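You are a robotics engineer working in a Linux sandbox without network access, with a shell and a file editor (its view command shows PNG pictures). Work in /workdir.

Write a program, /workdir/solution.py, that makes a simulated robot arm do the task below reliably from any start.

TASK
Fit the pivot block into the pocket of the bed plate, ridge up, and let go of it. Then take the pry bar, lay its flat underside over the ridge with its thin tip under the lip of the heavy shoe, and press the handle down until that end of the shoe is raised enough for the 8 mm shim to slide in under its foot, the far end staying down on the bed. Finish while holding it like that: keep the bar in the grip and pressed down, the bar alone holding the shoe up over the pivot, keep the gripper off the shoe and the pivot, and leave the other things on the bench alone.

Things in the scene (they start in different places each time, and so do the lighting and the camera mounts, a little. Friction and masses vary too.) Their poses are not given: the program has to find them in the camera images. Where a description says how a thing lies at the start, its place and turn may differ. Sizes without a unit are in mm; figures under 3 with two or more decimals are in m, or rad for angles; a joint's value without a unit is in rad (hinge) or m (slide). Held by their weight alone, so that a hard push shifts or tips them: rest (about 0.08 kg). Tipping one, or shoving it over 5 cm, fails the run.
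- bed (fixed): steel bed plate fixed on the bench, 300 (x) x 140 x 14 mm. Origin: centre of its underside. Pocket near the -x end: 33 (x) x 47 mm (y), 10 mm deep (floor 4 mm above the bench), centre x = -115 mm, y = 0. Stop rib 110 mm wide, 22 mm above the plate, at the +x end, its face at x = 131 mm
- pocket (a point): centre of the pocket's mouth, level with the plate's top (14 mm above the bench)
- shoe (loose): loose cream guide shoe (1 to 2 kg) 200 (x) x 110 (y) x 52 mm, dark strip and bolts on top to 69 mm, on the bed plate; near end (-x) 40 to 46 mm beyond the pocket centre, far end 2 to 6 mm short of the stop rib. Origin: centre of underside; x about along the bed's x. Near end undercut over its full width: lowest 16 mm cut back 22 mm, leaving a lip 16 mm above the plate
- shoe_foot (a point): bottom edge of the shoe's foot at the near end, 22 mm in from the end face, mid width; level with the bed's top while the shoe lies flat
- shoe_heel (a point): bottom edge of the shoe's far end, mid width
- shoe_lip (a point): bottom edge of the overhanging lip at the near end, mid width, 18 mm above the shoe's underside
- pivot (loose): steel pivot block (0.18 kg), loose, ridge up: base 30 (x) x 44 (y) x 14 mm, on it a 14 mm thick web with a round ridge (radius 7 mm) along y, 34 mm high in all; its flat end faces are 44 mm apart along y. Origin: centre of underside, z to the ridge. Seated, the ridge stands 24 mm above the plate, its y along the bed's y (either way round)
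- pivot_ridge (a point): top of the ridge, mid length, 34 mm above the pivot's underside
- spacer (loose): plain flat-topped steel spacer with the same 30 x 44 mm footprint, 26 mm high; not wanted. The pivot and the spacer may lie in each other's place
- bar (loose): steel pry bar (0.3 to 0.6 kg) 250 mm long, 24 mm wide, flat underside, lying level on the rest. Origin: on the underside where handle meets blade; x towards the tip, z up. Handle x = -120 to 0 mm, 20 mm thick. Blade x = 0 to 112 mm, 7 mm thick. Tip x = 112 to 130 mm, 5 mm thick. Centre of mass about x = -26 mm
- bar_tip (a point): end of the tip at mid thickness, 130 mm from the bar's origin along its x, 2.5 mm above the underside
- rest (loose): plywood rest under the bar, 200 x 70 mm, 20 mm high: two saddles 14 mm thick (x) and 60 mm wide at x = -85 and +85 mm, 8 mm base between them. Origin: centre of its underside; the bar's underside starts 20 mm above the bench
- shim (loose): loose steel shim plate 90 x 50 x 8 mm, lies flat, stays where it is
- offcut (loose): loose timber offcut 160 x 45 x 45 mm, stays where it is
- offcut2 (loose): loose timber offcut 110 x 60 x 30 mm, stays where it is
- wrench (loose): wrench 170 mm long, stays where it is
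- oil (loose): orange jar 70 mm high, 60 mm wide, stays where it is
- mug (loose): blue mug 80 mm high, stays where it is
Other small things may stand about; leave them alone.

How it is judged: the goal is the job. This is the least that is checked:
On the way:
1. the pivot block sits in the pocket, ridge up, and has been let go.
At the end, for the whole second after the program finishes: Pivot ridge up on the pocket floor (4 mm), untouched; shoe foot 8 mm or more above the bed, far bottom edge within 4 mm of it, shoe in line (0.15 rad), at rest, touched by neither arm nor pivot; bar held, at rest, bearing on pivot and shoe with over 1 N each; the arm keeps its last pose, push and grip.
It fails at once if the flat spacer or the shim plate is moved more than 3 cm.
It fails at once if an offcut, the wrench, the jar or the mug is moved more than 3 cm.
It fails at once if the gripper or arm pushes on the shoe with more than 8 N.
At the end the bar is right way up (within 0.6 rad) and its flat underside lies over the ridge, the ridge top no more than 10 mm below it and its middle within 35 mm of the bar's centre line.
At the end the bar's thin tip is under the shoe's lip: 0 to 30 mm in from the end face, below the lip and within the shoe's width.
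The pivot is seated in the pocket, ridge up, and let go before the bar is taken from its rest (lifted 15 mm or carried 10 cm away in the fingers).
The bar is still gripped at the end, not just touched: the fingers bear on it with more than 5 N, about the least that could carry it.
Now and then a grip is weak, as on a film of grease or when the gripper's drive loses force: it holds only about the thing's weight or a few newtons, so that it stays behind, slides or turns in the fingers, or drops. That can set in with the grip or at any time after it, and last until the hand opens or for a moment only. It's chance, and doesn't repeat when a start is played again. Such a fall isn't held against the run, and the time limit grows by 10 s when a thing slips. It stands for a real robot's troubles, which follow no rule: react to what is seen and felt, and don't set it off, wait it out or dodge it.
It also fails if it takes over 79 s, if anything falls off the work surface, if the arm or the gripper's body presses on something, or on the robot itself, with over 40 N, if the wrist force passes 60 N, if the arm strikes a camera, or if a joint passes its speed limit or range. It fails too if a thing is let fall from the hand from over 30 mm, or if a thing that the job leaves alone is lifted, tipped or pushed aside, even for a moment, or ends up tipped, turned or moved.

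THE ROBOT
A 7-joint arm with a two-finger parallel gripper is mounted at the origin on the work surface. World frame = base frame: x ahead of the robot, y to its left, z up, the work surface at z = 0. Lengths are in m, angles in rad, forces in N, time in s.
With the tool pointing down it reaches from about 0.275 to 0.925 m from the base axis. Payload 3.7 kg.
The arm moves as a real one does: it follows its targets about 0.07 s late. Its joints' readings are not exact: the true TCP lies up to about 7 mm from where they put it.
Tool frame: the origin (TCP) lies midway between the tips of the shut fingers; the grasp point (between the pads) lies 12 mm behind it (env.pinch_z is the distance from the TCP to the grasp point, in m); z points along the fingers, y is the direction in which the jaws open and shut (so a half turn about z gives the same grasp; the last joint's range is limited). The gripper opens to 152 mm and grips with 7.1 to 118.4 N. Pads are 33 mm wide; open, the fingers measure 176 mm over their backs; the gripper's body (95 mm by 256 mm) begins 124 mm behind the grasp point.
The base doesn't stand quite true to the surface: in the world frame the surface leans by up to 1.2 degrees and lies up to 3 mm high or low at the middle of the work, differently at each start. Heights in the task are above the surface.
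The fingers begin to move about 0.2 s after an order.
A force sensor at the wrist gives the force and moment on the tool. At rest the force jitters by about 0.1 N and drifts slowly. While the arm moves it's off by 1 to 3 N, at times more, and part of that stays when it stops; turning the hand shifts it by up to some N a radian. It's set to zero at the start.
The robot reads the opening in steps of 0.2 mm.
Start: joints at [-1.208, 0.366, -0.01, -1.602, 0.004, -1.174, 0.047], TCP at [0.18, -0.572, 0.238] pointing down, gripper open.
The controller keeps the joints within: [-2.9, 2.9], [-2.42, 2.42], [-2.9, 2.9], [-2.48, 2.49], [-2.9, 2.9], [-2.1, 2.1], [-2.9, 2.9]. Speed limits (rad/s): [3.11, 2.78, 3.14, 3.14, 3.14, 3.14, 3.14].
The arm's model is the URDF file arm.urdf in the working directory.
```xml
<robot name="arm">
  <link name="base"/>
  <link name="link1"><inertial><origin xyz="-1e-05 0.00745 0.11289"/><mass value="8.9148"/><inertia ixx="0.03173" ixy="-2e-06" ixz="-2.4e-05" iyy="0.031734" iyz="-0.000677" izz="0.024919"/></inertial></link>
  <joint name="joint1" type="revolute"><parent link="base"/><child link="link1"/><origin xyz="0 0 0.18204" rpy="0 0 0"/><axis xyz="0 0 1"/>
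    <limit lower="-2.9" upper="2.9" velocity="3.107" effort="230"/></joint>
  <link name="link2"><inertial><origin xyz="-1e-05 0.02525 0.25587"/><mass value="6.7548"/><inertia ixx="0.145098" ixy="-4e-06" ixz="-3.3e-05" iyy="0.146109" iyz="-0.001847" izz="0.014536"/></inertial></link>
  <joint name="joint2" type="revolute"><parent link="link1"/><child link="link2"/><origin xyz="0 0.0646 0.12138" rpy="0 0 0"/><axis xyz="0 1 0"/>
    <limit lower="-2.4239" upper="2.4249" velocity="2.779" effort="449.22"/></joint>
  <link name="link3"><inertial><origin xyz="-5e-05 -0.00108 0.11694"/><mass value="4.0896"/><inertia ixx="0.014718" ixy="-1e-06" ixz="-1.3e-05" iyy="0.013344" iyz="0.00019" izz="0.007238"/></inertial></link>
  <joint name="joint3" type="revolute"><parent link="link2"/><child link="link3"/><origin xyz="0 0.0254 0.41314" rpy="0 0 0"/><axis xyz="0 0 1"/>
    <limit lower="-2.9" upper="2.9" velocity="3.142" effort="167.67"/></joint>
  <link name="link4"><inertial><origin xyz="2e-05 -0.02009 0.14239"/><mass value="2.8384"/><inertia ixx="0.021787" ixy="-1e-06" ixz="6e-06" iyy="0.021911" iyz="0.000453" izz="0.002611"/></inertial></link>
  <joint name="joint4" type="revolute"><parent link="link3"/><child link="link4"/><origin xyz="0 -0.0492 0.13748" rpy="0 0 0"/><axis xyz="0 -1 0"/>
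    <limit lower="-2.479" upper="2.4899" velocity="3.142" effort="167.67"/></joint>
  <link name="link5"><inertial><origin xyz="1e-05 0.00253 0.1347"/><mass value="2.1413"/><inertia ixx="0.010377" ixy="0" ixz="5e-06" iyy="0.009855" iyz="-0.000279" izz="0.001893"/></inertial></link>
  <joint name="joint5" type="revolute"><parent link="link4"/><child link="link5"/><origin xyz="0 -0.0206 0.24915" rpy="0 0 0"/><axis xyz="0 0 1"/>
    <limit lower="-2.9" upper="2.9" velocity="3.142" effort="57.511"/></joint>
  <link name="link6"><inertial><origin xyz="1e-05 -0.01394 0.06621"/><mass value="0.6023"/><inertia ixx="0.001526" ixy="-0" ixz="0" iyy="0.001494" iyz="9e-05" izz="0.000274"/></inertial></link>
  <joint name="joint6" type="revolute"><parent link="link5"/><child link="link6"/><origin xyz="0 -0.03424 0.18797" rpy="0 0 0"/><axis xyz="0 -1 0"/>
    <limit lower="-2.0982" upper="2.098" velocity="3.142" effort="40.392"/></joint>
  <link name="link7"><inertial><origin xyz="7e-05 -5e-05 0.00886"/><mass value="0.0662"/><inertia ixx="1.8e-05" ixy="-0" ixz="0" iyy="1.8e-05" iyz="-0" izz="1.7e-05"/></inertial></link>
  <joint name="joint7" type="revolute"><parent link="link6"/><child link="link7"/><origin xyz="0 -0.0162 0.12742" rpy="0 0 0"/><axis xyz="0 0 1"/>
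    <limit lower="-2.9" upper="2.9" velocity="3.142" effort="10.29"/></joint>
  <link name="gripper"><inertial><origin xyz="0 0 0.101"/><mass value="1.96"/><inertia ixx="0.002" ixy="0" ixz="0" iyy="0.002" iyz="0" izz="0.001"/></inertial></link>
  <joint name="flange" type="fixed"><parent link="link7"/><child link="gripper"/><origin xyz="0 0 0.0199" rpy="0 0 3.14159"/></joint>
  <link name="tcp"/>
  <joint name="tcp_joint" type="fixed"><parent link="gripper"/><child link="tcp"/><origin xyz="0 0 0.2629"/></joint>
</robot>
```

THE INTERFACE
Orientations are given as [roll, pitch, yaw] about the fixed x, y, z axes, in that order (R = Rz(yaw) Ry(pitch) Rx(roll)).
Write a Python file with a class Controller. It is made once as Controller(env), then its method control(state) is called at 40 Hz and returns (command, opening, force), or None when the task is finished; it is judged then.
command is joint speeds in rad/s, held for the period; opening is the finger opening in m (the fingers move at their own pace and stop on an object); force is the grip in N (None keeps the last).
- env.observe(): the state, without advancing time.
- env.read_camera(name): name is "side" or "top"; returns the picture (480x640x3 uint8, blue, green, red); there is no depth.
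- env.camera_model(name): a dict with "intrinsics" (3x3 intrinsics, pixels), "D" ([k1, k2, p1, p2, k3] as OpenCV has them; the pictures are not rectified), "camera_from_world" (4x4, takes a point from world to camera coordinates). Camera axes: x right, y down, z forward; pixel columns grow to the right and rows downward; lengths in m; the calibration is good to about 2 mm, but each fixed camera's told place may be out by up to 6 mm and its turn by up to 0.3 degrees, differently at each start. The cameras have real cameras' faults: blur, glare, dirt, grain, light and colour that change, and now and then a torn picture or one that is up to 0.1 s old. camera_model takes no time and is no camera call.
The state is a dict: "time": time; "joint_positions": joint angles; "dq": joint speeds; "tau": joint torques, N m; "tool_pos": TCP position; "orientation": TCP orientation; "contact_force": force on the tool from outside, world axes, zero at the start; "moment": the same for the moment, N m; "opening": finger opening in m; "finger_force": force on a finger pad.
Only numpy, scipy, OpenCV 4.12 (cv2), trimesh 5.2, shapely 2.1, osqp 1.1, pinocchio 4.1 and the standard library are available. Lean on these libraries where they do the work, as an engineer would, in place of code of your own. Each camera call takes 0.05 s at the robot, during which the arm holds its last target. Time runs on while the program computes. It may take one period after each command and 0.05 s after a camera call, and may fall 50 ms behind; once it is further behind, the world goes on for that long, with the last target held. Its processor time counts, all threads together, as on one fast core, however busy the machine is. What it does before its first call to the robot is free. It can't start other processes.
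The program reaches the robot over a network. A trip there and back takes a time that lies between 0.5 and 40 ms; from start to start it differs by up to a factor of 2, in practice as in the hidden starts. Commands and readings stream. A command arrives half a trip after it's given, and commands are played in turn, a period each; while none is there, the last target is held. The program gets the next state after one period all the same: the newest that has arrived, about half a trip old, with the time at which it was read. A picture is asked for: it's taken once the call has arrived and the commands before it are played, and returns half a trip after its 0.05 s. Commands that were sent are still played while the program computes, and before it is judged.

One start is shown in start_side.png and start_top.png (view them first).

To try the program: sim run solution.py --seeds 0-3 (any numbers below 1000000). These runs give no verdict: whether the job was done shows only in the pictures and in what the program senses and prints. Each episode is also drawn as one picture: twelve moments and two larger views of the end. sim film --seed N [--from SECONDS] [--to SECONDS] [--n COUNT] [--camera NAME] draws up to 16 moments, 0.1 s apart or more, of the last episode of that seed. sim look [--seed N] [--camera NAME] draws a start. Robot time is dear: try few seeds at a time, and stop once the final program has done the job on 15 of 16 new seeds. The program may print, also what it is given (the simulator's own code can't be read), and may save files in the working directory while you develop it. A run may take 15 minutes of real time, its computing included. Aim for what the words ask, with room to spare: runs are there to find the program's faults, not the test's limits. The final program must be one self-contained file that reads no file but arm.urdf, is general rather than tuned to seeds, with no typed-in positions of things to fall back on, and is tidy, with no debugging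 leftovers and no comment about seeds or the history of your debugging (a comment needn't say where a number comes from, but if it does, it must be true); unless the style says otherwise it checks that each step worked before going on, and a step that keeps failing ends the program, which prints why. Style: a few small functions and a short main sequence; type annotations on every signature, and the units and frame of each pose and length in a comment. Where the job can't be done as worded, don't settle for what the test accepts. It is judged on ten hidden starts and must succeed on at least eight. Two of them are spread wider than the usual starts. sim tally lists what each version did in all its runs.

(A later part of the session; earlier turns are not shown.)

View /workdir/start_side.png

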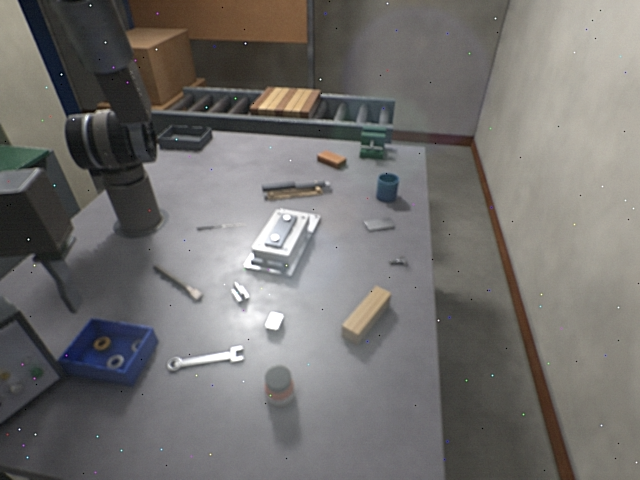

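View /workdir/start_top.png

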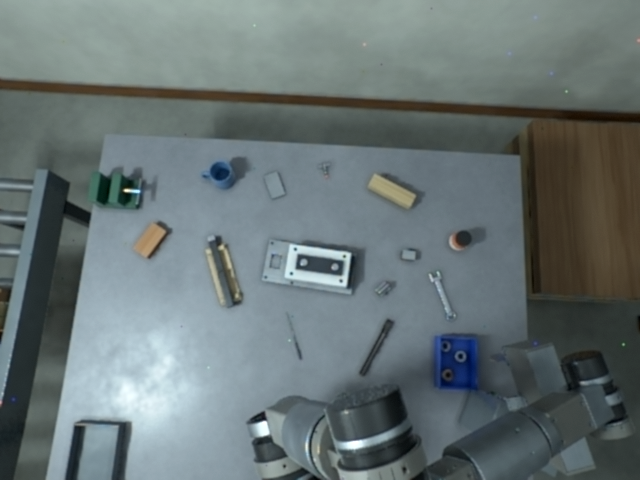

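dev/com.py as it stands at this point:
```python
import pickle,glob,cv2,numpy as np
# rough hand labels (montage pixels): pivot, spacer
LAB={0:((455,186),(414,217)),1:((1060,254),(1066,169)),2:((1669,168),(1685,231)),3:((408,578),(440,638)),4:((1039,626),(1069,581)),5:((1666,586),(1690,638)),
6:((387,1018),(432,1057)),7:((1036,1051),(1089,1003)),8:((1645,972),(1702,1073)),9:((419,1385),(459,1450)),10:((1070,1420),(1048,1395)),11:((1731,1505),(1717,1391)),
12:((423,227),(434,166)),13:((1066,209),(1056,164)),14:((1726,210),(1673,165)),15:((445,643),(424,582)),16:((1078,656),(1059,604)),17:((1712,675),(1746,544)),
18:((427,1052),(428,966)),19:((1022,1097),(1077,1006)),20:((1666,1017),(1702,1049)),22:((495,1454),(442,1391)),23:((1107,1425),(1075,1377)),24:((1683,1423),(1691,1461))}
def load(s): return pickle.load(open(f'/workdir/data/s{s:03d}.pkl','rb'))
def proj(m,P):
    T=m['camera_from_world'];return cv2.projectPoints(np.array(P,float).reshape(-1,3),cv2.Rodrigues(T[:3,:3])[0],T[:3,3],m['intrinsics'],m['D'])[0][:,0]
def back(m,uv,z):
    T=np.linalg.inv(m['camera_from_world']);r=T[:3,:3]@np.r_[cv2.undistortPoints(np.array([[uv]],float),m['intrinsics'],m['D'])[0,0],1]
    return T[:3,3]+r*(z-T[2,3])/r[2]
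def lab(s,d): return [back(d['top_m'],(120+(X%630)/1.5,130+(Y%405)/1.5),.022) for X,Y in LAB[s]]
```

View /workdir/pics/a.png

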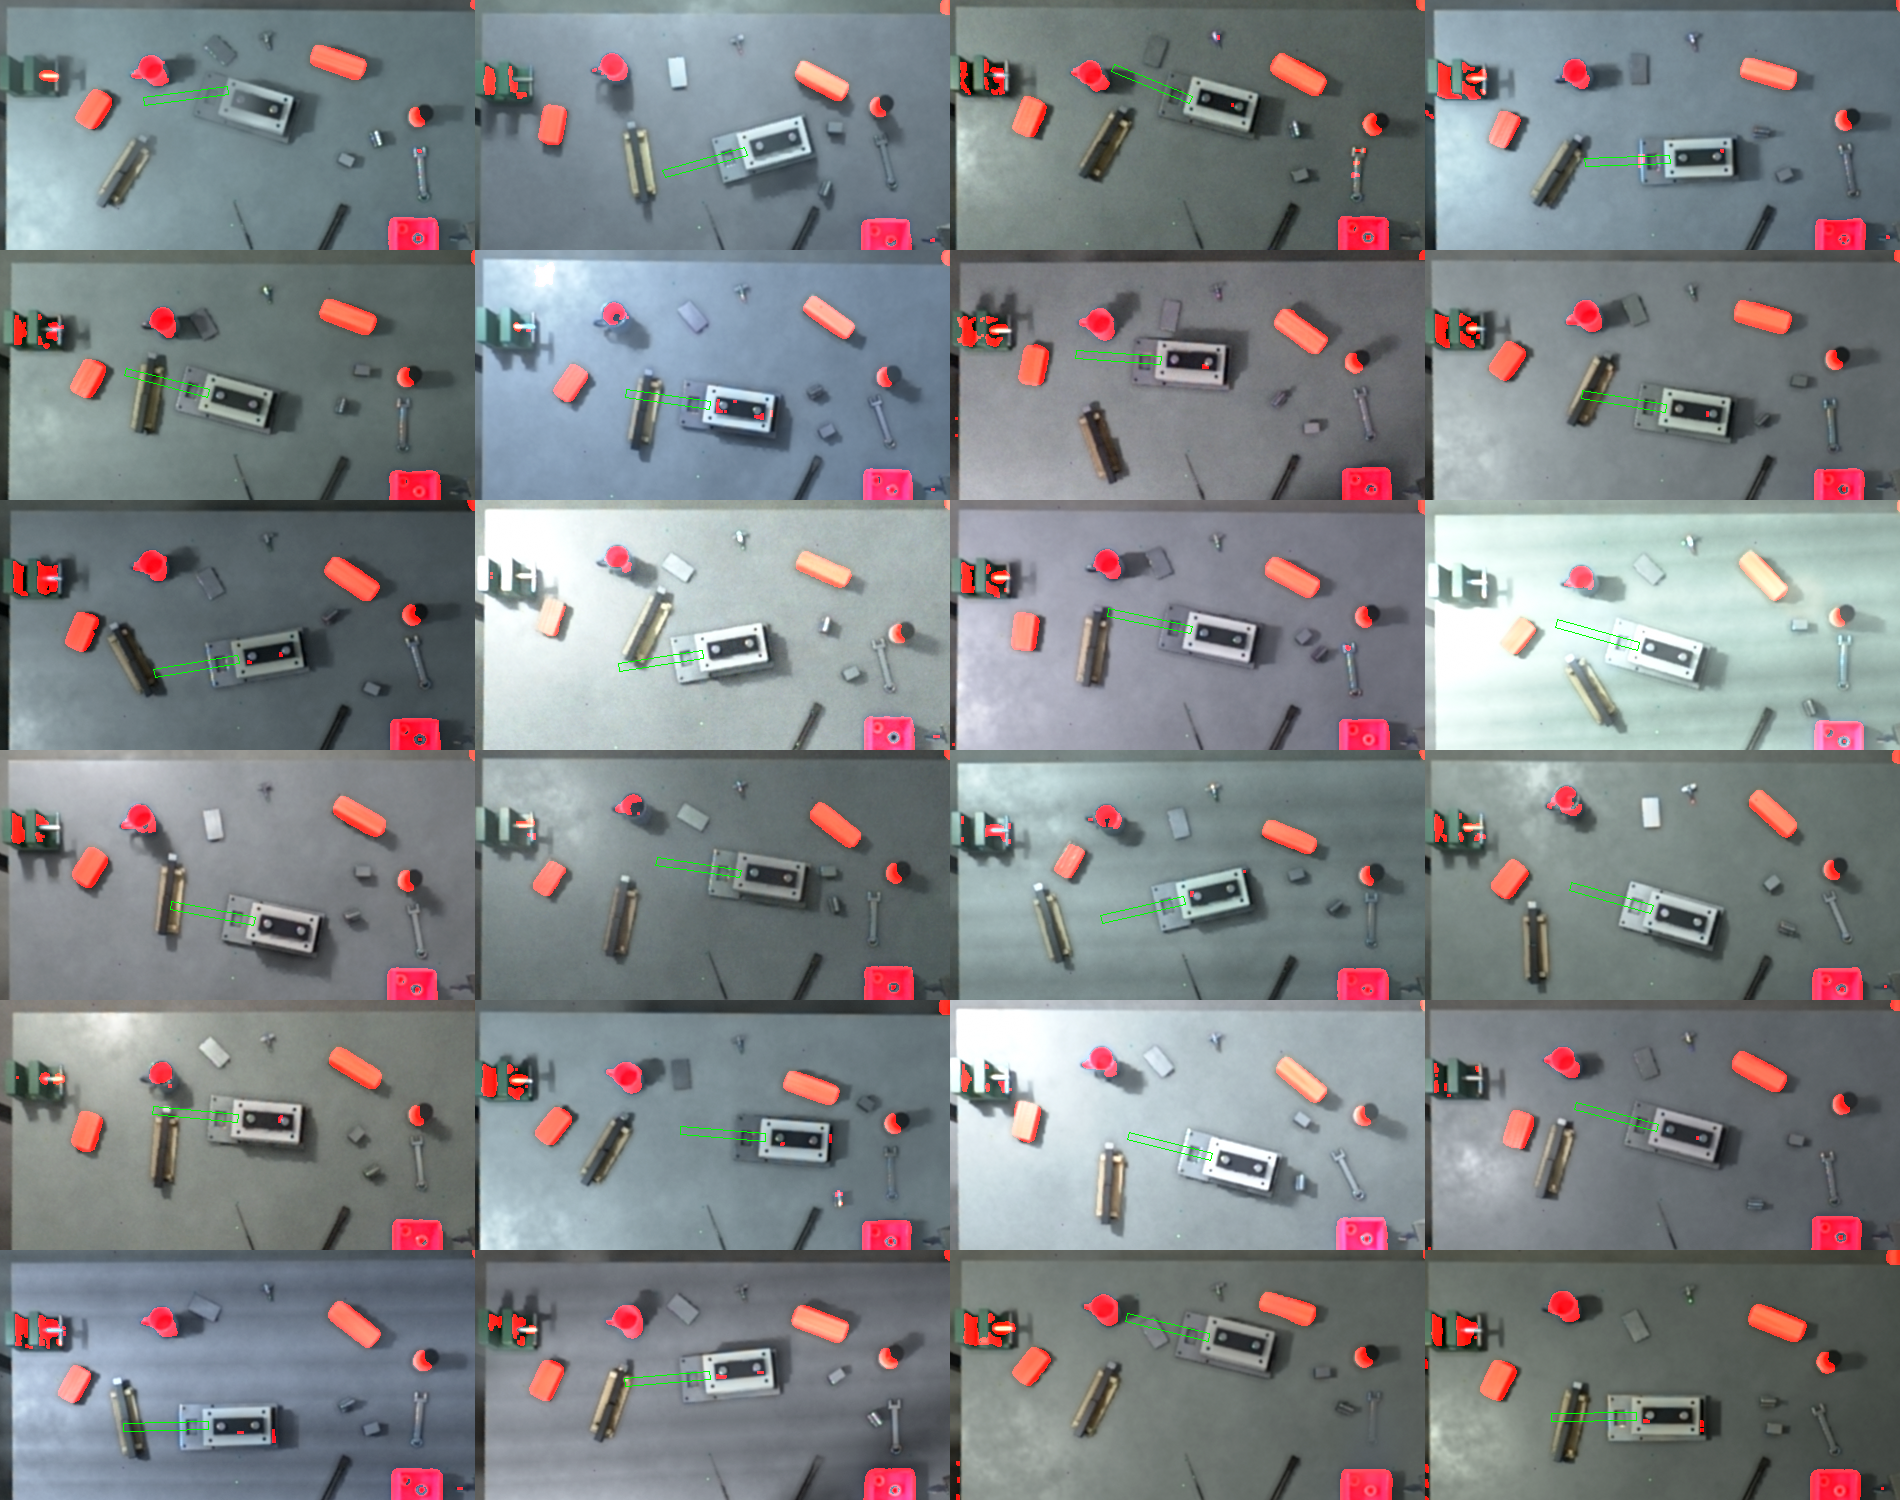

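```bash
cd /workdir; cat > part_robot.py <<'E'


# ---------------------------------------------------------------- the arm

DT = 0.025  # s, control period
DOWN = turn("x", np.pi)  # the tool pointing down, in an upright frame; the jaws move along y
TRAVEL = 0.125  # m, height at which fingertips and loads clear everything on the bench
TOUCH = 4.0  # N, the force that counts as contact


class Arm:
    """Cartesian moves of a work frame fixed to the tool: the fingertips, or the thing they hold."""

    def __init__(self, state: dict) -> None:
        self.model = pin.buildModelFromUrdf("arm.urdf")
        self.data, self.tcp = self.model.createData(), self.model.getFrameId("tcp")
        self.state, self.q = state, np.array(state["joint_positions"])  # q: joint targets
        self.opening, self.force = state["opening"], 20.0
        self.tool = DOWN  # pose of the TCP in the work frame
        self.held = None  # m, width of the thing in the grip

    def pose(self, q: Array | None = None) -> Pose:
        """World pose of the work frame at joint angles q, by default the targets."""
        pin.framesForwardKinematics(self.model, self.data, self.q if q is None else q)
        return self.data.oMf[self.tcp] * self.tool.inverse()

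    def measured(self) -> Pose:
        """World pose of the work frame by the joint readings."""
        return self.pose(np.array(self.state["joint_positions"]))

    def step(self, goal: Pose | None = None) -> Steps:
        """One period, steering the work frame to the goal or holding still; watches the grip."""
        change = np.zeros(7)
        if goal is not None:
            now, goal = self.pose() * self.tool, goal * self.tool
            error = np.r_[goal.translation - now.translation, pin.log3(goal.rotation @ now.rotation.T)]
            jacobian = pin.computeFrameJacobian(self.model, self.data, self.q, self.tcp, pin.LOCAL_WORLD_ALIGNED)
            jacobian[:, 2] = 0  # joint 3 stays put, which keeps the elbow up
            change = np.linalg.lstsq(jacobian, error, rcond=1e-3)[0]
            change /= max(1.0, np.max(np.abs(change) / (0.7 * DT * self.model.velocityLimit)))
        limit = self.model.upperPositionLimit - 0.04
        change = np.clip(self.q + change, -limit, limit) - self.q
        self.q = self.q + change
        self.state = yield change / DT, self.opening, self.force
        if self.held is not None and (abs(self.state["opening"] - self.held) > 0.003
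                                      or self.state["finger_force"] < 0.4 * self.force):
            self.held = None
            raise StepFailed("the grip gave way")

    def wait(self, duration: float) -> Steps:
        """Hold still (s); return the mean force (N, world axes) over the last 0.1 s."""
        forces = []
        for _ in range(round(duration / DT)):
            yield from self.step()
            forces.append(self.state["contact_force"])
        return np.mean(forces[-4:], axis=0)

    def move(self, goal: Pose, speed: float = 0.45) -> Steps:
        """Straight, smooth move to a world pose at a mean speed (m/s) of at most the one given."""
        start = self.pose()
        run, spin = goal.translation - start.translation, pin.log3(start.rotation.T @ goal.rotation)
        if abs(spin[2]) > 1 and abs(self.wrist_after(spin[2])) > 2.8:
            spin *= 1 - 2 * np.pi / np.linalg.norm(spin)
        length, angle = np.linalg.norm(run), np.linalg.norm(spin)
        duration = max(length / speed, 1.7 * length ** 0.5, angle / 1.0, 0.9 * angle ** 0.5, 0.15)
        for t in np.linspace(0, 1, round(duration / DT) + 1)[1:]:
            s = t ** 3 * (10 - 15 * t + 6 * t * t)
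            yield from self.step(Pose(start.rotation @ pin.exp3(s * spin), start.translation + s * run))
        yield from self.step(goal)

    def wrist_after(self, spin: float) -> float:
        return self.q[6] - spin

    def travel(self, goal: Pose) -> Steps:
        """Rise to the travel height, cross over to above the world pose and come down to it."""
        start = self.pose()
        yield from self.move(shift(z=max(TRAVEL - start.translation[2], 0)) * start)
        yield from self.move(shift(z=max(TRAVEL - goal.translation[2], 0)) * goal)
        yield from self.move(goal)

    def probe(self, direction: Array, reach: float, speed: float = 0.02, feel: Array | None = None) -> Steps:
        """Advance along a world direction by up to reach (m), at speed (m/s), until something resists.

        Returns the world pose of the work frame at the contact, where it stays, or None.
        feel is the direction of the expected force; by default it opposes the motion.
        """
        feel = -direction if feel is None else feel
        start, bias = self.pose(), (yield from self.wait(0.2))
        for gone in np.arange(0, reach + 6 * speed * DT, speed * DT):
            yield from self.step(shift(*direction * min(gone, reach)) * start)
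            force = self.state["contact_force"] - bias
            if force @ feel > TOUCH or np.linalg.norm(force) > 4 * TOUCH:
                contact = shift(*direction * ((self.measured().translation - start.translation) @ direction)) * start
                yield from self.step(contact)
                return contact
        return None

    def fingers(self, opening: float, force: float = 20.0) -> Steps:
        """Order an opening (m) and grip (N), wait until the fingers stop, and return the opening."""
        self.held, self.opening, self.force = None, opening, force
        readings = []
        while len(readings) < 12 or np.ptp(readings[-4:]) > 0.0003 and len(readings) < 120:
            yield from self.step()
            readings.append(self.state["opening"])
        return readings[-1]

    def grip(self, width: float, force: float) -> Steps:
        """Close on a thing of the given width (m) with the given force (N), and check that it is there."""
        opening = yield from self.fingers(0.0, force)
        if abs(opening - width) > 0.002:
            raise StepFailed(f"the fingers closed to {opening / MM:.1f} mm, not {width / MM:.0f} mm")
        self.held = opening


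# ---------------------------------------------------------------- the job

def required(contact: Pose | None, what: str) -> Pose:
    """The contact pose of a probe that had to find something."""
    if contact is None:
        raise StepFailed(f"did not feel {what}")
    return contact


def hand_for(uses: list[Pose], tool: Pose) -> Pose:
    """The tool pose in the work frame, or its half turn: whichever keeps the wrist further from its stops."""
    def wrist(option: Pose) -> float:
        poses = [use * option for use in uses]
        return max(abs(np.angle(complex(*p.translation[:2]) / complex(*p.rotation[:2, 0]))) for p in poses)

    return min((tool, tool * turn("z", np.pi)), key=wrist)


def take_pivot(arm: Arm, spot: Array, pocket: Array) -> Steps:
    """Grip the pivot across its web, just above the ledges; the work frame becomes the pivot's own."""
    at = min((pose_of(spot), pose_of(nudged(spot, dyaw=np.pi))), key=lambda p: -p.rotation[:, 0] @ pose_of(pocket).rotation[:, 0])
    arm.tool = hand_for([at, pose_of(pocket)], shift(z=0.016) * turn("z", np.pi / 2) * DOWN)
    arm.opening = 0.042
    yield from arm.travel(shift(z=0.030) * at)
    yield from arm.probe(-Z, 0.025, 0.035)
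    yield from arm.move(shift(z=0.001) * arm.pose())
    print('centre', (yield from arm.fingers(0.0, 15.0)))
    yield from arm.fingers(0.019)
    ledge = required((yield from arm.probe(-Z, 0.022)), "the pivot's ledges")
    yield from arm.move(shift(z=0.002) * ledge)
    print('ledge', ledge.translation, at.translation)
    yield from arm.grip(0.014, 70.0)


def feel_pocket(arm: Arm, pocket: Array) -> Steps:
    """Dip a corner of the held pivot into the pocket and touch two walls.

    Returns the world pose at which the pivot's underside lies in the pocket's mouth.
    """
    bed, tilt = pose_of(pocket, 0.014), np.radians(13)
    along, across = bed.rotation[:, 0], bed.rotation[:, 1]
    corner = shift(-0.015, -0.022)  # in the pivot's frame
    tilted = turn("y", -tilt) * turn("x", tilt) * corner.inverse()  # the pivot about its corner, in the bed's axes

    def corner_at(pose: Pose) -> Array:
        return bed.actInv((pose * corner).translation)

    yield from arm.travel(bed * shift(-0.012, -0.046, 0.016) * tilted)
    plate = corner_at(required((yield from arm.probe(-Z, 0.034)), "the bed"))[2]
    for x, y in ((-0.004, -0.002), (0.006, 0.008), (-0.012, -0.012)):
        yield from arm.move(shift(z=plate + 0.004 - corner_at(arm.pose())[2]) * arm.pose())
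        yield from arm.move(bed * shift(x, y, plate + 0.004) * tilted)
        if (yield from arm.probe(-Z, 0.008, 0.015)) is not None:
            yield from arm.move(shift(z=0.0007) * arm.pose())
        depth = plate - corner_at(arm.pose())[2]
        print('plate', plate, 'depth', depth)
        if depth > 0.001:
            break
    else:
        raise StepFailed("did not feel the pocket")
    wall_x = corner_at(required((yield from arm.probe(-along, 0.032)), "the pocket's end"))
    yield from arm.move(bed * shift(wall_x[0] + 0.003, wall_x[1], wall_x[2]) * tilted)
    wall_y = corner_at(required((yield from arm.probe(-across, 0.045)), "the pocket's side"))
    yield from arm.move(bed * shift(wall_y[0], wall_y[1] + 0.002, plate + 0.003) * tilted)
    lean = depth * np.tan(tilt)  # the pivot's sides overhang its corner by this much at the rim
    print('walls', wall_x, wall_y)
    return bed * shift(wall_x[0] - lean + 0.0165, wall_y[1] - lean + 0.0235, plate)


def seat_pivot(arm: Arm, mouth: Pose) -> Steps:
    """Lower the pivot to the pocket's floor and let go; returns the world pose of its underside."""
    for x, y in ((0, 0), (0.0015, 0), (-0.0015, 0), (0, 0.0015), (0, -0.0015)):
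        yield from arm.move(mouth * shift(x, y, 0.005))
        floor = required((yield from arm.probe(-Z, 0.022)), "the pocket's floor")
        depth = (mouth.translation - floor.translation)[2]
        print('seat', depth)
        if depth > 0.006:
            yield from arm.fingers(0.024)
            return floor * shift(y=(0.010 - depth) / np.sin(np.radians(13)))
        yield from arm.move(shift(z=0.003) * floor)
    raise StepFailed("the pivot does not go into the pocket")


def take_bar(arm: Arm, bar: Pose, use: Pose) -> Steps:
    """Grip the bar's handle at the balance point; the work frame becomes the bar's own."""
    arm.tool = hand_for([bar, use], shift(x=-0.030, z=-0.003) * DOWN)
    start = arm.pose()
    yield from arm.move(shift(z=0.04) * start)
    arm.opening = 0.050
    yield from arm.travel(shift(z=0.008) * bar)
    base = required((yield from arm.probe(-Z, 0.034)), "the rest")
    yield from arm.move(shift(z=0.009) * base)
    print('rest', base.translation, bar.translation)
    yield from arm.fingers(0.0, 15.0)
    yield from arm.grip(0.024, 110.0)


def lever(axis: Pose, slope: float, skew: float, reach: float, gap: float = 0.0) -> Pose:
    """World pose of the bar on the ridge whose axis has the given world pose.

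    slope (rad) lowers the tip, skew (rad) turns the bar on the ridge, reach (m) is how far the tip's
    leading corner lies beyond the line of contact, and gap (m) is the air under the bar.
    """
    length = (reach - 0.012 * abs(np.sin(skew))) / np.cos(skew)
    return axis * turn("y", slope) * shift(z=0.007 + gap) * turn("z", skew) * shift(x=length - 0.130)


def pry(arm: Arm, seat: Pose, skew: float) -> Steps:
    """Lay the bar on the ridge, slide its tip under the lip and press the handle down."""
    axis, steep = seat * shift(z=0.027), np.radians(24)
    yield from arm.travel(lever(axis, steep, skew, 0.028, 0.010))
    normal = (axis * turn("y", steep)).rotation[:, 2]
    down = (axis * turn("y", steep)).rotation[:, 0]
    touch = required((yield from arm.probe(-normal, 0.020, 0.015)), "the ridge")
    gap = (touch.translation - lever(axis, steep, skew, 0.028).translation) @ normal
    print('gap', gap)
    axis = shift(z=gap / normal[2]) * axis
    yield from arm.move(shift(*0.001 * normal) * touch)
    heading = arm.pose().rotation[:, 0]
    start = arm.pose()
    end = yield from arm.probe(heading, 0.045, 0.02, Z)
    print('tip', end is None, (arm.pose().translation - start.translation) @ down + 0.028)
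    reach = (arm.pose().translation - lever(axis, steep, skew, 0).translation) @ down - 0.006
    yield from arm.move(lever(axis, steep, skew, reach, 0.0005))
    bias = yield from arm.wait(0.25)
    gap = 0.0005
    for slope in [*np.linspace(steep, np.radians(-1), 100), *[np.radians(-1)] * 60]:
        push = (arm.state["contact_force"] - bias)[2]
        gap += np.clip((push - 5.5) * 0.0008, -0.004, 0.01) * DT
        yield from arm.step(lever(axis, slope, skew, reach + 0.007 * (steep - slope), gap))
    print('end', gap, push, arm.state)


def job(env: Any, arm: Arm) -> Steps:
    """The whole task."""
    top, side = View(env, "top"), View(env, "side")
    pocket, shoe = find_pocket(top)
    sun = find_sun(top, pocket, shoe)
    pivot, bar = find_pivot(top, side, pocket, sun), find_bar(top, side)
    skew = clear_skew(pocket, tall_things(top, bar))
    yield from arm.move(shift(z=0.05) * arm.pose())
    yield from take_pivot(arm, pivot, pocket)
    mouth = yield from feel_pocket(arm, pocket)
    seat = yield from seat_pivot(arm, mouth)
    offset = seat.translation - pose_of(pocket, 0.004).translation
    print('offset', offset, 't', arm.state['time'])
    yield from take_bar(arm, shift(*offset) * pose_of(bar, REST_HEIGHT), seat)
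    yield from pry(arm, seat, skew)


class Controller:
    """Runs the job, one command a period."""

    def __init__(self, env: Any) -> None:
        self.env, self.steps = env, None

    def control(self, state: dict) -> tuple[Array, float, float] | None:
        """Joint speeds (rad/s), opening (m) and grip (N), or None at the end."""
        try:
            if self.steps is None:
                self.steps = job(self.env, Arm(state))
                return next(self.steps)
            return self.steps.send(state)
        except StepFailed as failure:
            print(f"Stopped: {failure}.")
        except StopIteration:
            pass
        return None
E
sed -i "/print(round(np.degrees(skew))/d" part_vision.py
cat > dev/logger.py <<'E'


import pickle as _pk, sys as _sys
_Base = Controller
class _Env:
    def __init__(s, e): s.e=e; s.d={'top':[],'side':[]}
    def read_camera(s, n):
        im=s.e.read_camera(n); s.d[n].append(im); s.d[n+'_m']=s.e.camera_model(n); return im
    def __getattr__(s, k): return getattr(s.e,k)
class Controller(_Base):
    def __init__(s, env):
        np.set_printoptions(precision=4, suppress=True, linewidth=200, legacy='1.25')
        super().__init__(_Env(env)); s.log=[]
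    def control(s, st):
        r=None
        try:
            r=super().control(st); return r
        finally:
            g=s.steps; names=[]; arm=None
            while g is not None and getattr(g,'gi_frame',None) is not None:
                names.append(f'{g.gi_code.co_name}:{g.gi_frame.f_lineno}'); last=g; g=g.gi_yieldfrom
            if names: arm=last.gi_frame.f_locals.get('self')
            s.log.append((st,names,None if r is None else r[1:],None if arm is None else arm.q.copy()))
            if r is None or st['time']>78 and len(s.log)%20==0:
                _pk.dump(dict(s.env.d,log=s.log),open('/workdir/data/last.pkl','wb'))
E
cat > dev/run.sh <<'E'
cd /workdir; cat part_vision.py part_robot.py > solution.py; cat solution.py dev/logger.py ${EXTRA:-} > dev/logged.py
for s in "$@"; do rm -f data/last.pkl; sim run dev/logged.py --seeds $s --film; [ -f data/last.pkl ] && mv data/last.pkl data/r$s.pkl; done
E
cat > dev/tr.py <<'E'
import pickle,sys,numpy as np,pinocchio as pin
np.set_printoptions(precision=2,suppress=True,linewidth=200)
L=pickle.load(open(f'/workdir/data/r{sys.argv[1]}.pkl','rb'))['log']
m=pin.buildModelFromUrdf('/workdir/arm.urdf');d=m.createData()
def fk(q): pin.framesForwardKinematics(m,d,q);return d.oMf[m.getFrameId('tcp')].translation.copy()
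a,b,k=[float(x) for x in sys.argv[2:5]] if len(sys.argv)>2 else (0,0,0)
prev=None
for i,(st,n,r,q) in enumerate(L):
    key=n[1:3]
    if (a<=st['time']<=b and i%k==0) if k else key!=prev:
        f=lambda v,w=6,p=1:' '.join(f'{x:{w}.{p}f}' for x in v)
        print(f"{st['time']:6.2f} p",f(st['tool_pos']*1e3),'e',f((fk(q)-st['tool_pos'])*1e3,5) if q is not None else '','F',f(st['contact_force'],5),'M',f(st['moment'],5,2),f"o {st['opening']*1e3:5.1f} {st['finger_force']:5.1f}",' '.join(n[1:4]))
    prev=key
E
time bash dev/run.sh 1; python3 dev/tr.py 1
```

```text
seed 1: stopped at 7.61 s: the force at the wrist passed 60 N (7.61 s, 2.12 s of it while the program computed)
  peaks (forces smoothed over 0.04 s; joint_speed as a share of its limit): {'wrist_N': 60.5, 'joint_speed': 0.37}
  printed:
    CAND 27 [(5.6, [0.393, -0.315, 1.215]), (-0.5, [0.611, 0.5, 1.429]), (-1.9, [0.41, -0.037, 0.277])]
    centre 0.014
seed 1 drawn, picture: /workdir/pics/film_27_1.png
1 run

real	0m18.847s
user	0m0.067s
sys	0m0.012s
Traceback (most recent call last):
  File "/workdir/dev/tr.py", line 3, in <module>
    L=pickle.load(open(f'/workdir/data/r{sys.argv[1]}.pkl','rb'))['log']
                  ~~~~^^^^^^^^^^^^^^^^^^^^^^^^^^^^^^^^^^^^^^^^^^
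FileNotFoundError: [Errno 2] No such file or directory: '/workdir/data/r1.pkl'
```

```bash
cd /workdir; python3 - <<'E'
s=open('dev/logger.py').read()
a=s.index("            s.log.append")
s=s[:a]+'''            _pk.dump(('log',(st,names,None if r is None else r[1:],None if arm is None else arm.q.copy())),_F); _F.flush()
'''
s=s.replace("s.d[n].append(im); s.d[n+'_m']=s.e.camera_model(n);","_pk.dump((n,im),_F); _pk.dump((n+'_m',s.e.camera_model(n)),_F);")
s=s.replace("_Base = Controller","_Base = Controller\n_F = open('/workdir/data/last.pkl','wb')")
open('dev/logger.py','w').write(s)
s=open('dev/com.py').read()
s+='''def run(s):
    d={'top':[],'side':[],'log':[]}
    with open(f'/workdir/data/r{s}.pkl','rb') as f:
        while True:
            try:k,v=pickle.load(f)
            except Exception:return d
            if k.endswith('_m'):d[k]=v
            else:d[k].append(v)
'''
open('dev/com.py','w').write(s)
s=open('dev/tr.py').read()
s=s.replace("L=pickle.load(open(f'/workdir/data/r{sys.argv[1]}.pkl','rb'))['log']","from com import run\nL=run(sys.argv[1])['log']")
open('dev/tr.py','w').write(s)
E
bash dev/run.sh 1; python3 dev/tr.py 1; python3 dev/tr.py 1 5.4 8 1
```

View /workdir/pics/film_27_1.png

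```text
seed 1: stopped at 7.61 s: the force at the wrist passed 60 N (7.61 s, 2.12 s of it while the program computed)
  peaks (forces smoothed over 0.04 s; joint_speed as a share of its limit): {'wrist_N': 60.5, 'joint_speed': 0.37}
  printed:
    CAND 27 [(5.6, [0.393, -0.315, 1.215]), (-0.6, [0.611, 0.5, 1.429]), (-1.8, [0.41, -0.037, 0.277])]
    centre 0.014
seed 1 drawn, picture: /workdir/pics/film_28_1.png
1 run
  0.00 p  180.0 -571.8  237.8 e  -0.0   0.0   0.1 F   0.0   0.0   0.0 M  0.01 -0.01  0.00 o 152.5   0.0 move:428 step:404
  3.02 p  180.1 -571.7  283.8 e  -0.1  -0.1   3.9 F   0.3  -0.1   3.6 M -0.02  0.00 -0.01 o 152.5   0.0 move:429 step:404
  3.04 p  180.2 -572.1  286.3 e  -0.3   0.3   1.4 F   0.1  -0.6   3.2 M -0.02 -0.01 -0.00 o 152.5   0.0 take_pivot:498 travel:437 move:428
  3.22 p  180.1 -571.6  288.3 e  -0.1  -0.2  -0.5 F   0.2   0.4   0.2 M  0.01  0.01 -0.00 o 152.5   0.0 take_pivot:498 travel:438 move:428
  4.27 p  396.0 -317.2  146.8 e  -2.8   1.8  -5.9 F   1.8   1.8  -0.4 M  0.17 -0.14  0.01 o  42.0   0.0 take_pivot:498 travel:439 move:428
  4.82 p  392.4 -315.3   45.8 e   0.9  -0.1   0.2 F   0.1   1.3  -3.5 M  0.05  0.00  0.01 o  42.0   0.0 take_pivot:499 probe:448 wait:414
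  5.02 p  393.2 -315.9   45.0 e   0.1   0.4   1.0 F   0.3   0.8   0.0 M  0.02 -0.02  0.01 o  42.0   0.0 take_pivot:499 probe:450 step:404
  5.89 p  393.7 -315.3   20.9 e  -0.5  -0.1   0.1 F  -0.0   0.9  -0.6 M  0.00  0.02  0.00 o  42.0   0.0 take_pivot:500 move:428 step:404
  6.04 p  393.7 -315.4   20.9 e  -0.5  -0.1   1.1 F   0.4   0.5   0.1 M  0.02 -0.03  0.02 o  42.0   0.0 take_pivot:500 move:429 step:404
  6.07 p  393.7 -315.4   20.9 e  -0.5  -0.1   1.1 F   0.1   0.9  -0.1 M  0.03 -0.02  0.01 o  42.0   0.0 take_pivot:501 fingers:463 step:404
  6.52 p  393.7 -315.3   20.9 e  -0.5  -0.1   1.1 F   0.0   1.4   3.1 M  0.20 -0.04  0.01 o  14.0  15.0 take_pivot:502 fingers:463 step:404
  6.94 p  393.4 -315.1   21.4 e  -0.1  -0.3   0.6 F   0.6   1.5  -0.0 M  0.08 -0.03  0.01 o  19.0   0.0 take_pivot:503 probe:448 wait:414
  7.14 p  393.2 -315.9   22.3 e  -0.0   0.4  -0.3 F   0.5   0.6   0.1 M -0.00 -0.02  0.00 o  19.0   0.0 take_pivot:503 probe:450 step:404
  7.57 p  396.1 -318.1   20.4 e  -2.9   2.7   0.0 F  -2.5   6.7  44.2 M  1.90  0.87 -0.01 o  19.0  22.7 take_pivot:503 probe:454 step:404
  7.59 p  396.1 -318.0   20.2 e  -2.9   2.6   0.3 F  -3.7  11.0  90.4 M  3.33  1.36  0.03 o  19.0  45.6 take_pivot:504 move:428 step:404
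  5.42 p  395.4 -316.7   38.6 e  -2.2   1.3  -6.6 F   0.5   0.5  -0.2 M  0.03 -0.01  0.01 o  42.0   0.0 take_pivot:499 probe:450 step:404
  5.44 p  395.2 -316.6   37.4 e  -2.0   1.1  -6.2 F   0.6   0.6   0.2 M  0.02 -0.01  0.02 o  42.0   0.0 take_pivot:499 probe:450 step:404
  5.47 p  395.1 -316.4   36.1 e  -1.9   1.0  -5.9 F   0.1   0.8   0.1 M  0.02  0.00  0.00 o  42.0   0.0 take_pivot:499 probe:450 step:404
  5.49 p  394.9 -316.3   34.9 e  -1.7   0.8  -5.5 F   0.7   0.8  -0.2 M  0.04  0.02  0.04 o  42.0   0.0 take_pivot:499 probe:450 step:404
  5.52 p  394.8 -316.2   33.7 e  -1.6   0.7  -5.2 F   0.4   0.8   0.5 M  0.04 -0.01  0.01 o  42.0   0.0 take_pivot:499 probe:450 step:404
  5.54 p  394.6 -316.1   32.5 e  -1.4   0.6  -4.9 F   1.1   0.9   0.4 M  0.02 -0.00  0.02 o  42.0   0.0 take_pivot:499 probe:450 step:404
  5.57 p  394.5 -316.0   31.3 e  -1.3   0.5  -4.6 F   1.3   1.2   0.5 M  0.03 -0.02  0.01 o  42.0   0.0 take_pivot:499 probe:450 step:404
  5.59 p  394.4 -315.9   30.2 e  -1.2   0.4  -4.4 F   0.5   1.1  -0.2 M  0.02 -0.02  0.01 o  42.0   0.0 take_pivot:499 probe:450 step:404
  5.62 p  394.3 -315.8   29.2 e  -1.1   0.4  -4.2 F   0.0   1.1  -0.1 M  0.03 -0.00  0.01 o  42.0   0.0 take_pivot:499 probe:450 step:404
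  5.64 p  394.3 -315.8   28.2 e  -1.0   0.4  -4.0 F   0.7   0.9  -0.4 M  0.03 -0.02  0.01 o  42.0   0.0 take_pivot:499 probe:450 step:404
  5.67 p  394.2 -315.7   27.1 e  -1.0   0.3  -3.9 F   0.2   0.5  -0.1 M  0.04  0.00  0.01 o  42.0   0.0 take_pivot:499 probe:450 step:404
  5.69 p  394.2 -315.7   26.2 e  -1.0   0.3  -3.8 F   0.2   0.6  -0.2 M  0.02 -0.01 -0.00 o  42.0   0.0 take_pivot:499 probe:450 step:404
  5.72 p  394.2 -315.7   25.2 e  -1.0   0.3  -3.7 F   0.0   0.8  -0.5 M  0.01 -0.02 -0.01 o  42.0   0.0 take_pivot:499 probe:450 step:404
  5.74 p  394.1 -315.7   24.3 e  -0.9   0.2  -3.3 F   0.1   1.1   0.1 M  0.01 -0.03  0.02 o  42.0   0.0 take_pivot:499 probe:450 step:404
  5.77 p  394.1 -315.7   23.4 e  -0.9   0.2  -2.4 F   0.2   0.9  -0.2 M  0.01 -0.03 -0.00 o  42.0   0.0 take_pivot:499 probe:450 step:404
  5.79 p  394.1 -315.6   22.5 e  -0.9   0.2  -1.5 F   0.4   0.6  -0.7 M  0.01 -0.03 -0.00 o  42.0   0.0 take_pivot:499 probe:450 step:404
  5.82 p  394.0 -315.6   21.8 e  -0.8   0.1  -0.8 F   0.3   0.7  -1.1 M  0.01 -0.02  0.02 o  42.0   0.0 take_pivot:499 probe:450 step:404
  5.84 p  393.9 -315.5   21.3 e  -0.6   0.0  -0.3 F   0.7   0.6  -0.6 M  0.03 -0.02  0.01 o  42.0   0.0 take_pivot:499 probe:450 step:404
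  5.87 p  393.7 -315.4   21.0 e  -0.5  -0.1  -0.0 F   0.6   0.8  -0.5 M  0.04  0.00 -0.01 o  42.0   0.0 take_pivot:499 probe:450 step:404
  5.89 p  393.7 -315.3   20.9 e  -0.5  -0.1   0.1 F  -0.0   0.9  -0.6 M  0.00  0.02  0.00 o  42.0   0.0 take_pivot:500 move:428 step:404
  5.92 p  393.7 -315.4   20.9 e  -0.5  -0.1   0.3 F   0.2   0.5   0.0 M  0.04 -0.01  0.02 o  42.0   0.0 take_pivot:500 move:428 step:404
  5.94 p  393.7 -315.4   20.9 e  -0.5  -0.1   0.6 F   0.3   0.8   0.1 M  0.02 -0.05  0.00 o  42.0   0.0 take_pivot:500 move:428 step:404
  5.97 p  393.7 -315.4   20.9 e  -0.5  -0.1   0.9 F  -0.2   1.1   0.0 M  0.05 -0.00  0.01 o  42.0   0.0 take_pivot:500 move:428 step:404
  5.99 p  393.7 -315.4   20.9 e  -0.5  -0.1   1.0 F  -0.0   0.7   0.1 M -0.00 -0.04  0.02 o  42.0   0.0 take_pivot:500 move:428 step:404
  6.02 p  393.7 -315.3   20.9 e  -0.5  -0.1   1.1 F   0.1   1.0  -0.2 M  0.04 -0.01  0.01 o  42.0   0.0 take_pivot:500 move:428 step:404
  6.04 p  393.7 -315.4   20.9 e  -0.5  -0.1   1.1 F   0.4   0.5   0.1 M  0.02 -0.03  0.02 o  42.0   0.0 take_pivot:500 move:429 step:404
  6.07 p  393.7 -315.4   20.9 e  -0.5  -0.1   1.1 F   0.1   0.9  -0.1 M  0.03 -0.02  0.01 o  42.0   0.0 take_pivot:501 fingers:463 step:404
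  6.09 p  393.7 -315.4   20.9 e  -0.5  -0.1   1.1 F   0.2   0.8  -0.1 M  0.02  0.01  0.03 o  42.0   0.0 take_pivot:501 fingers:463 step:404
  6.12 p  393.7 -315.4   20.9 e  -0.5  -0.1   1.1 F   0.2   0.9   0.0 M  0.01 -0.02  0.01 o  42.0   0.0 take_pivot:501 fingers:463 step:404
  6.14 p  393.7 -315.3   20.9 e  -0.5  -0.1   1.1 F   0.0   0.8   0.0 M  0.02 -0.03 -0.01 o  42.0   0.0 take_pivot:501 fingers:463 step:404
  6.17 p  393.7 -315.4   20.9 e  -0.5  -0.1   1.1 F   0.1   0.5  -0.0 M  0.01 -0.01  0.00 o  42.0   0.0 take_pivot:501 fingers:463 step:404
  6.19 p  393.7 -315.4   20.9 e  -0.5  -0.1   1.1 F   0.3   0.7  -0.2 M  0.04 -0.02  0.03 o  42.0   0.0 take_pivot:501 fingers:463 step:404
  6.22 p  393.7 -315.4   20.9 e  -0.5  -0.1   1.1 F   0.2   0.8  -0.0 M  0.01 -0.02  0.02 o  42.0   0.0 take_pivot:501 fingers:463 step:404
  6.24 p  393.7 -315.3   20.9 e  -0.5  -0.1   1.1 F   0.2   0.7   0.0 M  0.02 -0.02  0.01 o  42.0   0.0 take_pivot:501 fingers:463 step:404
  6.27 p  393.7 -315.3   20.9 e  -0.5  -0.1   1.1 F   0.0   0.8  -0.0 M  0.01 -0.04  0.00 o  42.0   0.0 take_pivot:501 fingers:463 step:404
  6.29 p  393.7 -315.4   20.9 e  -0.5  -0.1   1.1 F   0.1   0.9  -0.0 M -0.03 -0.00  0.02 o  40.2   0.1 take_pivot:501 fingers:463 step:404
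  6.32 p  393.7 -315.4   20.9 e  -0.5  -0.1   1.1 F  -0.2  -0.1   0.4 M -0.16  0.04  0.01 o  37.0   0.4 take_pivot:501 fingers:463 step:404
  6.34 p  393.7 -315.4   20.9 e  -0.5  -0.1   1.1 F  -0.5   0.5   0.6 M -0.12  0.12  0.01 o  32.8   0.4 take_pivot:501 fingers:463 step:404
  6.37 p  393.7 -315.4   20.9 e  -0.5  -0.0   1.1 F  -0.4  -1.7  -0.7 M -0.34  0.01  0.01 o  28.0   0.5 take_pivot:501 fingers:463 step:404
  6.39 p  393.7 -315.4   20.9 e  -0.5  -0.1   1.1 F  -0.3   0.3  -0.2 M -0.15  0.04 -0.00 o  23.0   0.3 take_pivot:501 fingers:463 step:404
  6.42 p  393.7 -315.4   20.9 e  -0.5  -0.1   1.1 F  -0.0   0.5  -0.3 M -0.06  0.03  0.00 o  17.5   0.1 take_pivot:501 fingers:463 step:404
  6.44 p  393.7 -315.4   20.9 e  -0.5  -0.1   1.1 F  -0.1   2.3   3.0 M  0.04  0.20 -0.14 o  14.0  14.6 take_pivot:501 fingers:463 step:404
  6.47 p  393.7 -315.4   20.9 e  -0.5  -0.1   1.1 F   0.3   1.8   3.1 M  0.24 -0.06  0.01 o  14.0  15.0 take_pivot:501 fingers:463 step:404
  6.49 p  393.7 -315.4   20.9 e  -0.5  -0.1   1.1 F   0.0   1.3   2.4 M  0.07 -0.00 -0.00 o  14.0  15.0 take_pivot:501 fingers:463 step:404
  6.52 p  393.7 -315.3   20.9 e  -0.5  -0.1   1.1 F   0.0   1.4   3.1 M  0.20 -0.04  0.01 o  14.0  15.0 take_pivot:502 fingers:463 step:404
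  6.54 p  393.7 -315.3   20.9 e  -0.5  -0.1   1.1 F  -0.1   1.4   3.1 M  0.14  0.02  0.03 o  14.0  20.0 take_pivot:502 fingers:463 step:404
  6.57 p  393.7 -315.4   20.9 e  -0.5  -0.1   1.1 F   0.2   1.4   3.0 M  0.11  0.03  0.01 o  14.0  20.0 take_pivot:502 fingers:463 step:404
  6.59 p  393.7 -315.4   20.9 e  -0.5  -0.1   1.1 F   0.2   1.3   3.1 M  0.12  0.01 -0.00 o  14.0  20.0 take_pivot:502 fingers:463 step:404
  6.62 p  393.7 -315.4   20.9 e  -0.5  -0.1   1.1 F   0.0   1.2   3.1 M  0.10  0.01  0.01 o  14.0  20.0 take_pivot:502 fingers:463 step:404
  6.64 p  393.7 -315.4   20.9 e  -0.5  -0.1   1.1 F   0.0   1.3   3.1 M  0.12  0.02  0.02 o  14.0  20.0 take_pivot:502 fingers:463 step:404
  6.67 p  393.7 -315.3   20.9 e  -0.5  -0.1   1.1 F   0.0   1.2   3.4 M  0.14  0.02  0.01 o  14.0  20.0 take_pivot:502 fingers:463 step:404
  6.69 p  393.7 -315.4   20.9 e  -0.5  -0.1   1.1 F   0.2   1.5   3.3 M  0.12  0.03  0.02 o  14.0  20.0 take_pivot:502 fingers:463 step:404
  6.72 p  393.7 -315.4   20.9 e  -0.5  -0.1   1.1 F   0.2   1.3   3.0 M  0.13  0.02 -0.00 o  14.0  20.0 take_pivot:502 fingers:463 step:404
  6.74 p  393.7 -315.4   20.9 e  -0.5  -0.1   1.1 F   0.3   0.9   0.0 M  0.04 -0.03  0.01 o  15.5   0.0 take_pivot:502 fingers:463 step:404
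  6.77 p  393.7 -315.4   20.9 e  -0.5  -0.1   1.1 F   0.2   0.6   0.3 M  0.02 -0.01  0.01 o  17.0   0.0 take_pivot:502 fingers:463 step:404
  6.79 p  393.7 -315.3   20.9 e  -0.5  -0.1   1.1 F   0.7   0.8   0.1 M  0.03 -0.05  0.01 o  17.8   0.0 take_pivot:502 fingers:463 step:404
  6.82 p  393.7 -315.3   20.9 e  -0.5  -0.1   1.1 F   0.6   0.5  -0.3 M -0.02 -0.06  0.01 o  18.2   0.0 take_pivot:502 fingers:463 step:404
  6.84 p  393.5 -315.2   20.9 e  -0.3  -0.2   1.1 F   0.0   1.0  -0.3 M  0.03 -0.02  0.02 o  18.5   0.0 take_pivot:502 fingers:463 step:404
  6.87 p  393.3 -315.1   20.9 e  -0.1  -0.3   1.1 F   0.4   1.0  -0.3 M  0.04  0.00  0.02 o  18.8   0.0 take_pivot:502 fingers:463 step:404
  6.89 p  393.3 -315.0   21.0 e  -0.0  -0.4   1.0 F  -0.1   0.8  -0.3 M  0.01  0.01  0.01 o  18.8   0.0 take_pivot:502 fingers:463 step:404
  6.92 p  393.3 -315.0   21.2 e  -0.1  -0.4   0.8 F   0.1   1.0  -0.3 M  0.01 -0.03  0.02 o  19.0   0.0 take_pivot:502 fingers:463 step:404
  6.94 p  393.4 -315.1   21.4 e  -0.1  -0.3   0.6 F   0.6   1.5  -0.0 M  0.08 -0.03  0.01 o  19.0   0.0 take_pivot:503 probe:448 wait:414
  6.97 p  393.4 -315.2   21.6 e  -0.1  -0.2   0.4 F   0.6   0.9   0.6 M -0.01 -0.04  0.02 o  19.0   0.0 take_pivot:503 probe:448 wait:414
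  6.99 p  393.3 -315.4   21.8 e  -0.1  -0.0   0.2 F   0.4   0.8  -0.0 M -0.02  0.00  0.01 o  19.0   0.0 take_pivot:503 probe:448 wait:414
  7.02 p  393.3 -315.5   21.9 e  -0.1   0.1   0.1 F   0.8   0.7   0.4 M  0.02 -0.02  0.02 o  19.0   0.0 take_pivot:503 probe:448 wait:414
  7.04 p  393.3 -315.7   22.1 e  -0.1   0.2  -0.1 F   0.5   0.7  -0.0 M  0.00 -0.01  0.03 o  19.0   0.0 take_pivot:503 probe:448 wait:414
  7.07 p  393.3 -315.7   22.2 e  -0.1   0.3  -0.2 F   0.7   0.6   0.0 M  0.01 -0.03  0.01 o  19.0   0.0 take_pivot:503 probe:448 wait:414
  7.09 p  393.3 -315.8   22.3 e  -0.1   0.4  -0.3 F   0.5   0.6   0.0 M  0.00 -0.02  0.01 o  19.0   0.0 take_pivot:503 probe:448 wait:414
  7.12 p  393.3 -315.8   22.3 e  -0.0   0.4  -0.3 F   0.1   0.8   0.2 M  0.00 -0.02  0.01 o  19.0   0.0 take_pivot:503 probe:448 wait:414
  7.14 p  393.2 -315.9   22.3 e  -0.0   0.4  -0.3 F   0.5   0.6   0.1 M -0.00 -0.02  0.00 o  19.0   0.0 take_pivot:503 probe:450 step:404
  7.17 p  393.2 -315.9   22.4 e  -0.0   0.5  -0.9 F   0.4   0.5  -0.0 M  0.02 -0.02  0.03 o  19.0   0.0 take_pivot:503 probe:450 step:404
  7.19 p  393.2 -315.9   22.4 e   0.0   0.5  -1.4 F   0.0   0.7   0.2 M  0.02 -0.02 -0.01 o  19.0   0.0 take_pivot:503 probe:450 step:404
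  7.22 p  393.2 -315.9   22.4 e   0.0   0.5  -1.9 F   0.5   1.0   0.1 M  0.02 -0.03  0.01 o  19.0   0.0 take_pivot:503 probe:450 step:404
  7.24 p  393.2 -315.9   22.4 e   0.0   0.5  -2.4 F   0.5   0.6  -0.2 M  0.02 -0.01  0.01 o  19.0   0.0 take_pivot:503 probe:450 step:404
  7.27 p  393.2 -315.9   22.4 e   0.0   0.5  -2.9 F   0.6   0.6   0.1 M  0.04 -0.02  0.01 o  19.0   0.0 take_pivot:503 probe:450 step:404
  7.29 p  393.2 -315.9   22.4 e   0.0   0.5  -3.4 F   0.5   0.5   0.1 M  0.01 -0.01  0.02 o  19.0   0.0 take_pivot:503 probe:450 step:404
  7.32 p  393.2 -315.9   22.4 e   0.0   0.5  -3.9 F   0.5   0.5   0.3 M  0.04 -0.03  0.01 o  19.0   0.0 take_pivot:503 probe:450 step:404
  7.34 p  393.2 -315.9   22.4 e   0.0   0.5  -4.4 F   0.4   1.0   0.0 M  0.03 -0.02 -0.01 o  19.0   0.0 take_pivot:503 probe:450 step:404
  7.37 p  393.2 -315.9   22.4 e   0.0   0.5  -4.9 F   0.3   0.6   0.1 M  0.01 -0.04  0.01 o  19.0   0.0 take_pivot:503 probe:450 step:404
  7.39 p  393.4 -316.0   22.4 e  -0.1   0.6  -5.4 F  -0.8   1.0  -0.3 M  0.10  0.10  0.01 o  19.0   0.0 take_pivot:503 probe:450 step:404
  7.42 p  393.9 -316.4   22.4 e  -0.6   1.0  -5.9 F  -0.0   0.6  -0.0 M  0.03 -0.01  0.01 o  19.0   0.0 take_pivot:503 probe:450 step:404
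  7.44 p  394.5 -316.8   22.4 e  -1.2   1.4  -6.4 F  -0.1   1.1   0.5 M  0.05 -0.00  0.02 o  19.0   0.0 take_pivot:503 probe:450 step:404
  7.47 p  395.1 -317.3   22.3 e  -1.8   1.8  -6.8 F   0.8   0.2   1.3 M -0.02 -0.04  0.01 o  19.0   0.0 take_pivot:503 probe:450 step:404
  7.49 p  395.5 -317.6   22.0 e  -2.3   2.1  -7.0 F   0.4   0.7   0.7 M  0.02 -0.03  0.03 o  19.0   0.0 take_pivot:503 probe:450 step:404
  7.52 p  395.9 -317.8   21.5 e  -2.6   2.4  -7.0 F   0.2   0.6   0.9 M  0.01 -0.03  0.01 o  19.0   0.0 take_pivot:503 probe:450 step:404
  7.54 p  396.1 -318.0   20.9 e  -2.9   2.6  -6.9 F   0.0   0.7   0.6 M  0.03 -0.02  0.02 o  19.0   0.1 take_pivot:503 probe:450 step:404
  7.57 p  396.1 -318.1   20.4 e  -2.9   2.7   0.0 F  -2.5   6.7  44.2 M  1.90  0.87 -0.01 o  19.0  22.7 take_pivot:503 probe:454 step:404
  7.59 p  396.1 -318.0   20.2 e  -2.9   2.6   0.3 F  -3.7  11.0  90.4 M  3.33  1.36  0.03 o  19.0  45.6 take_pivot:504 move:428 step:404
```

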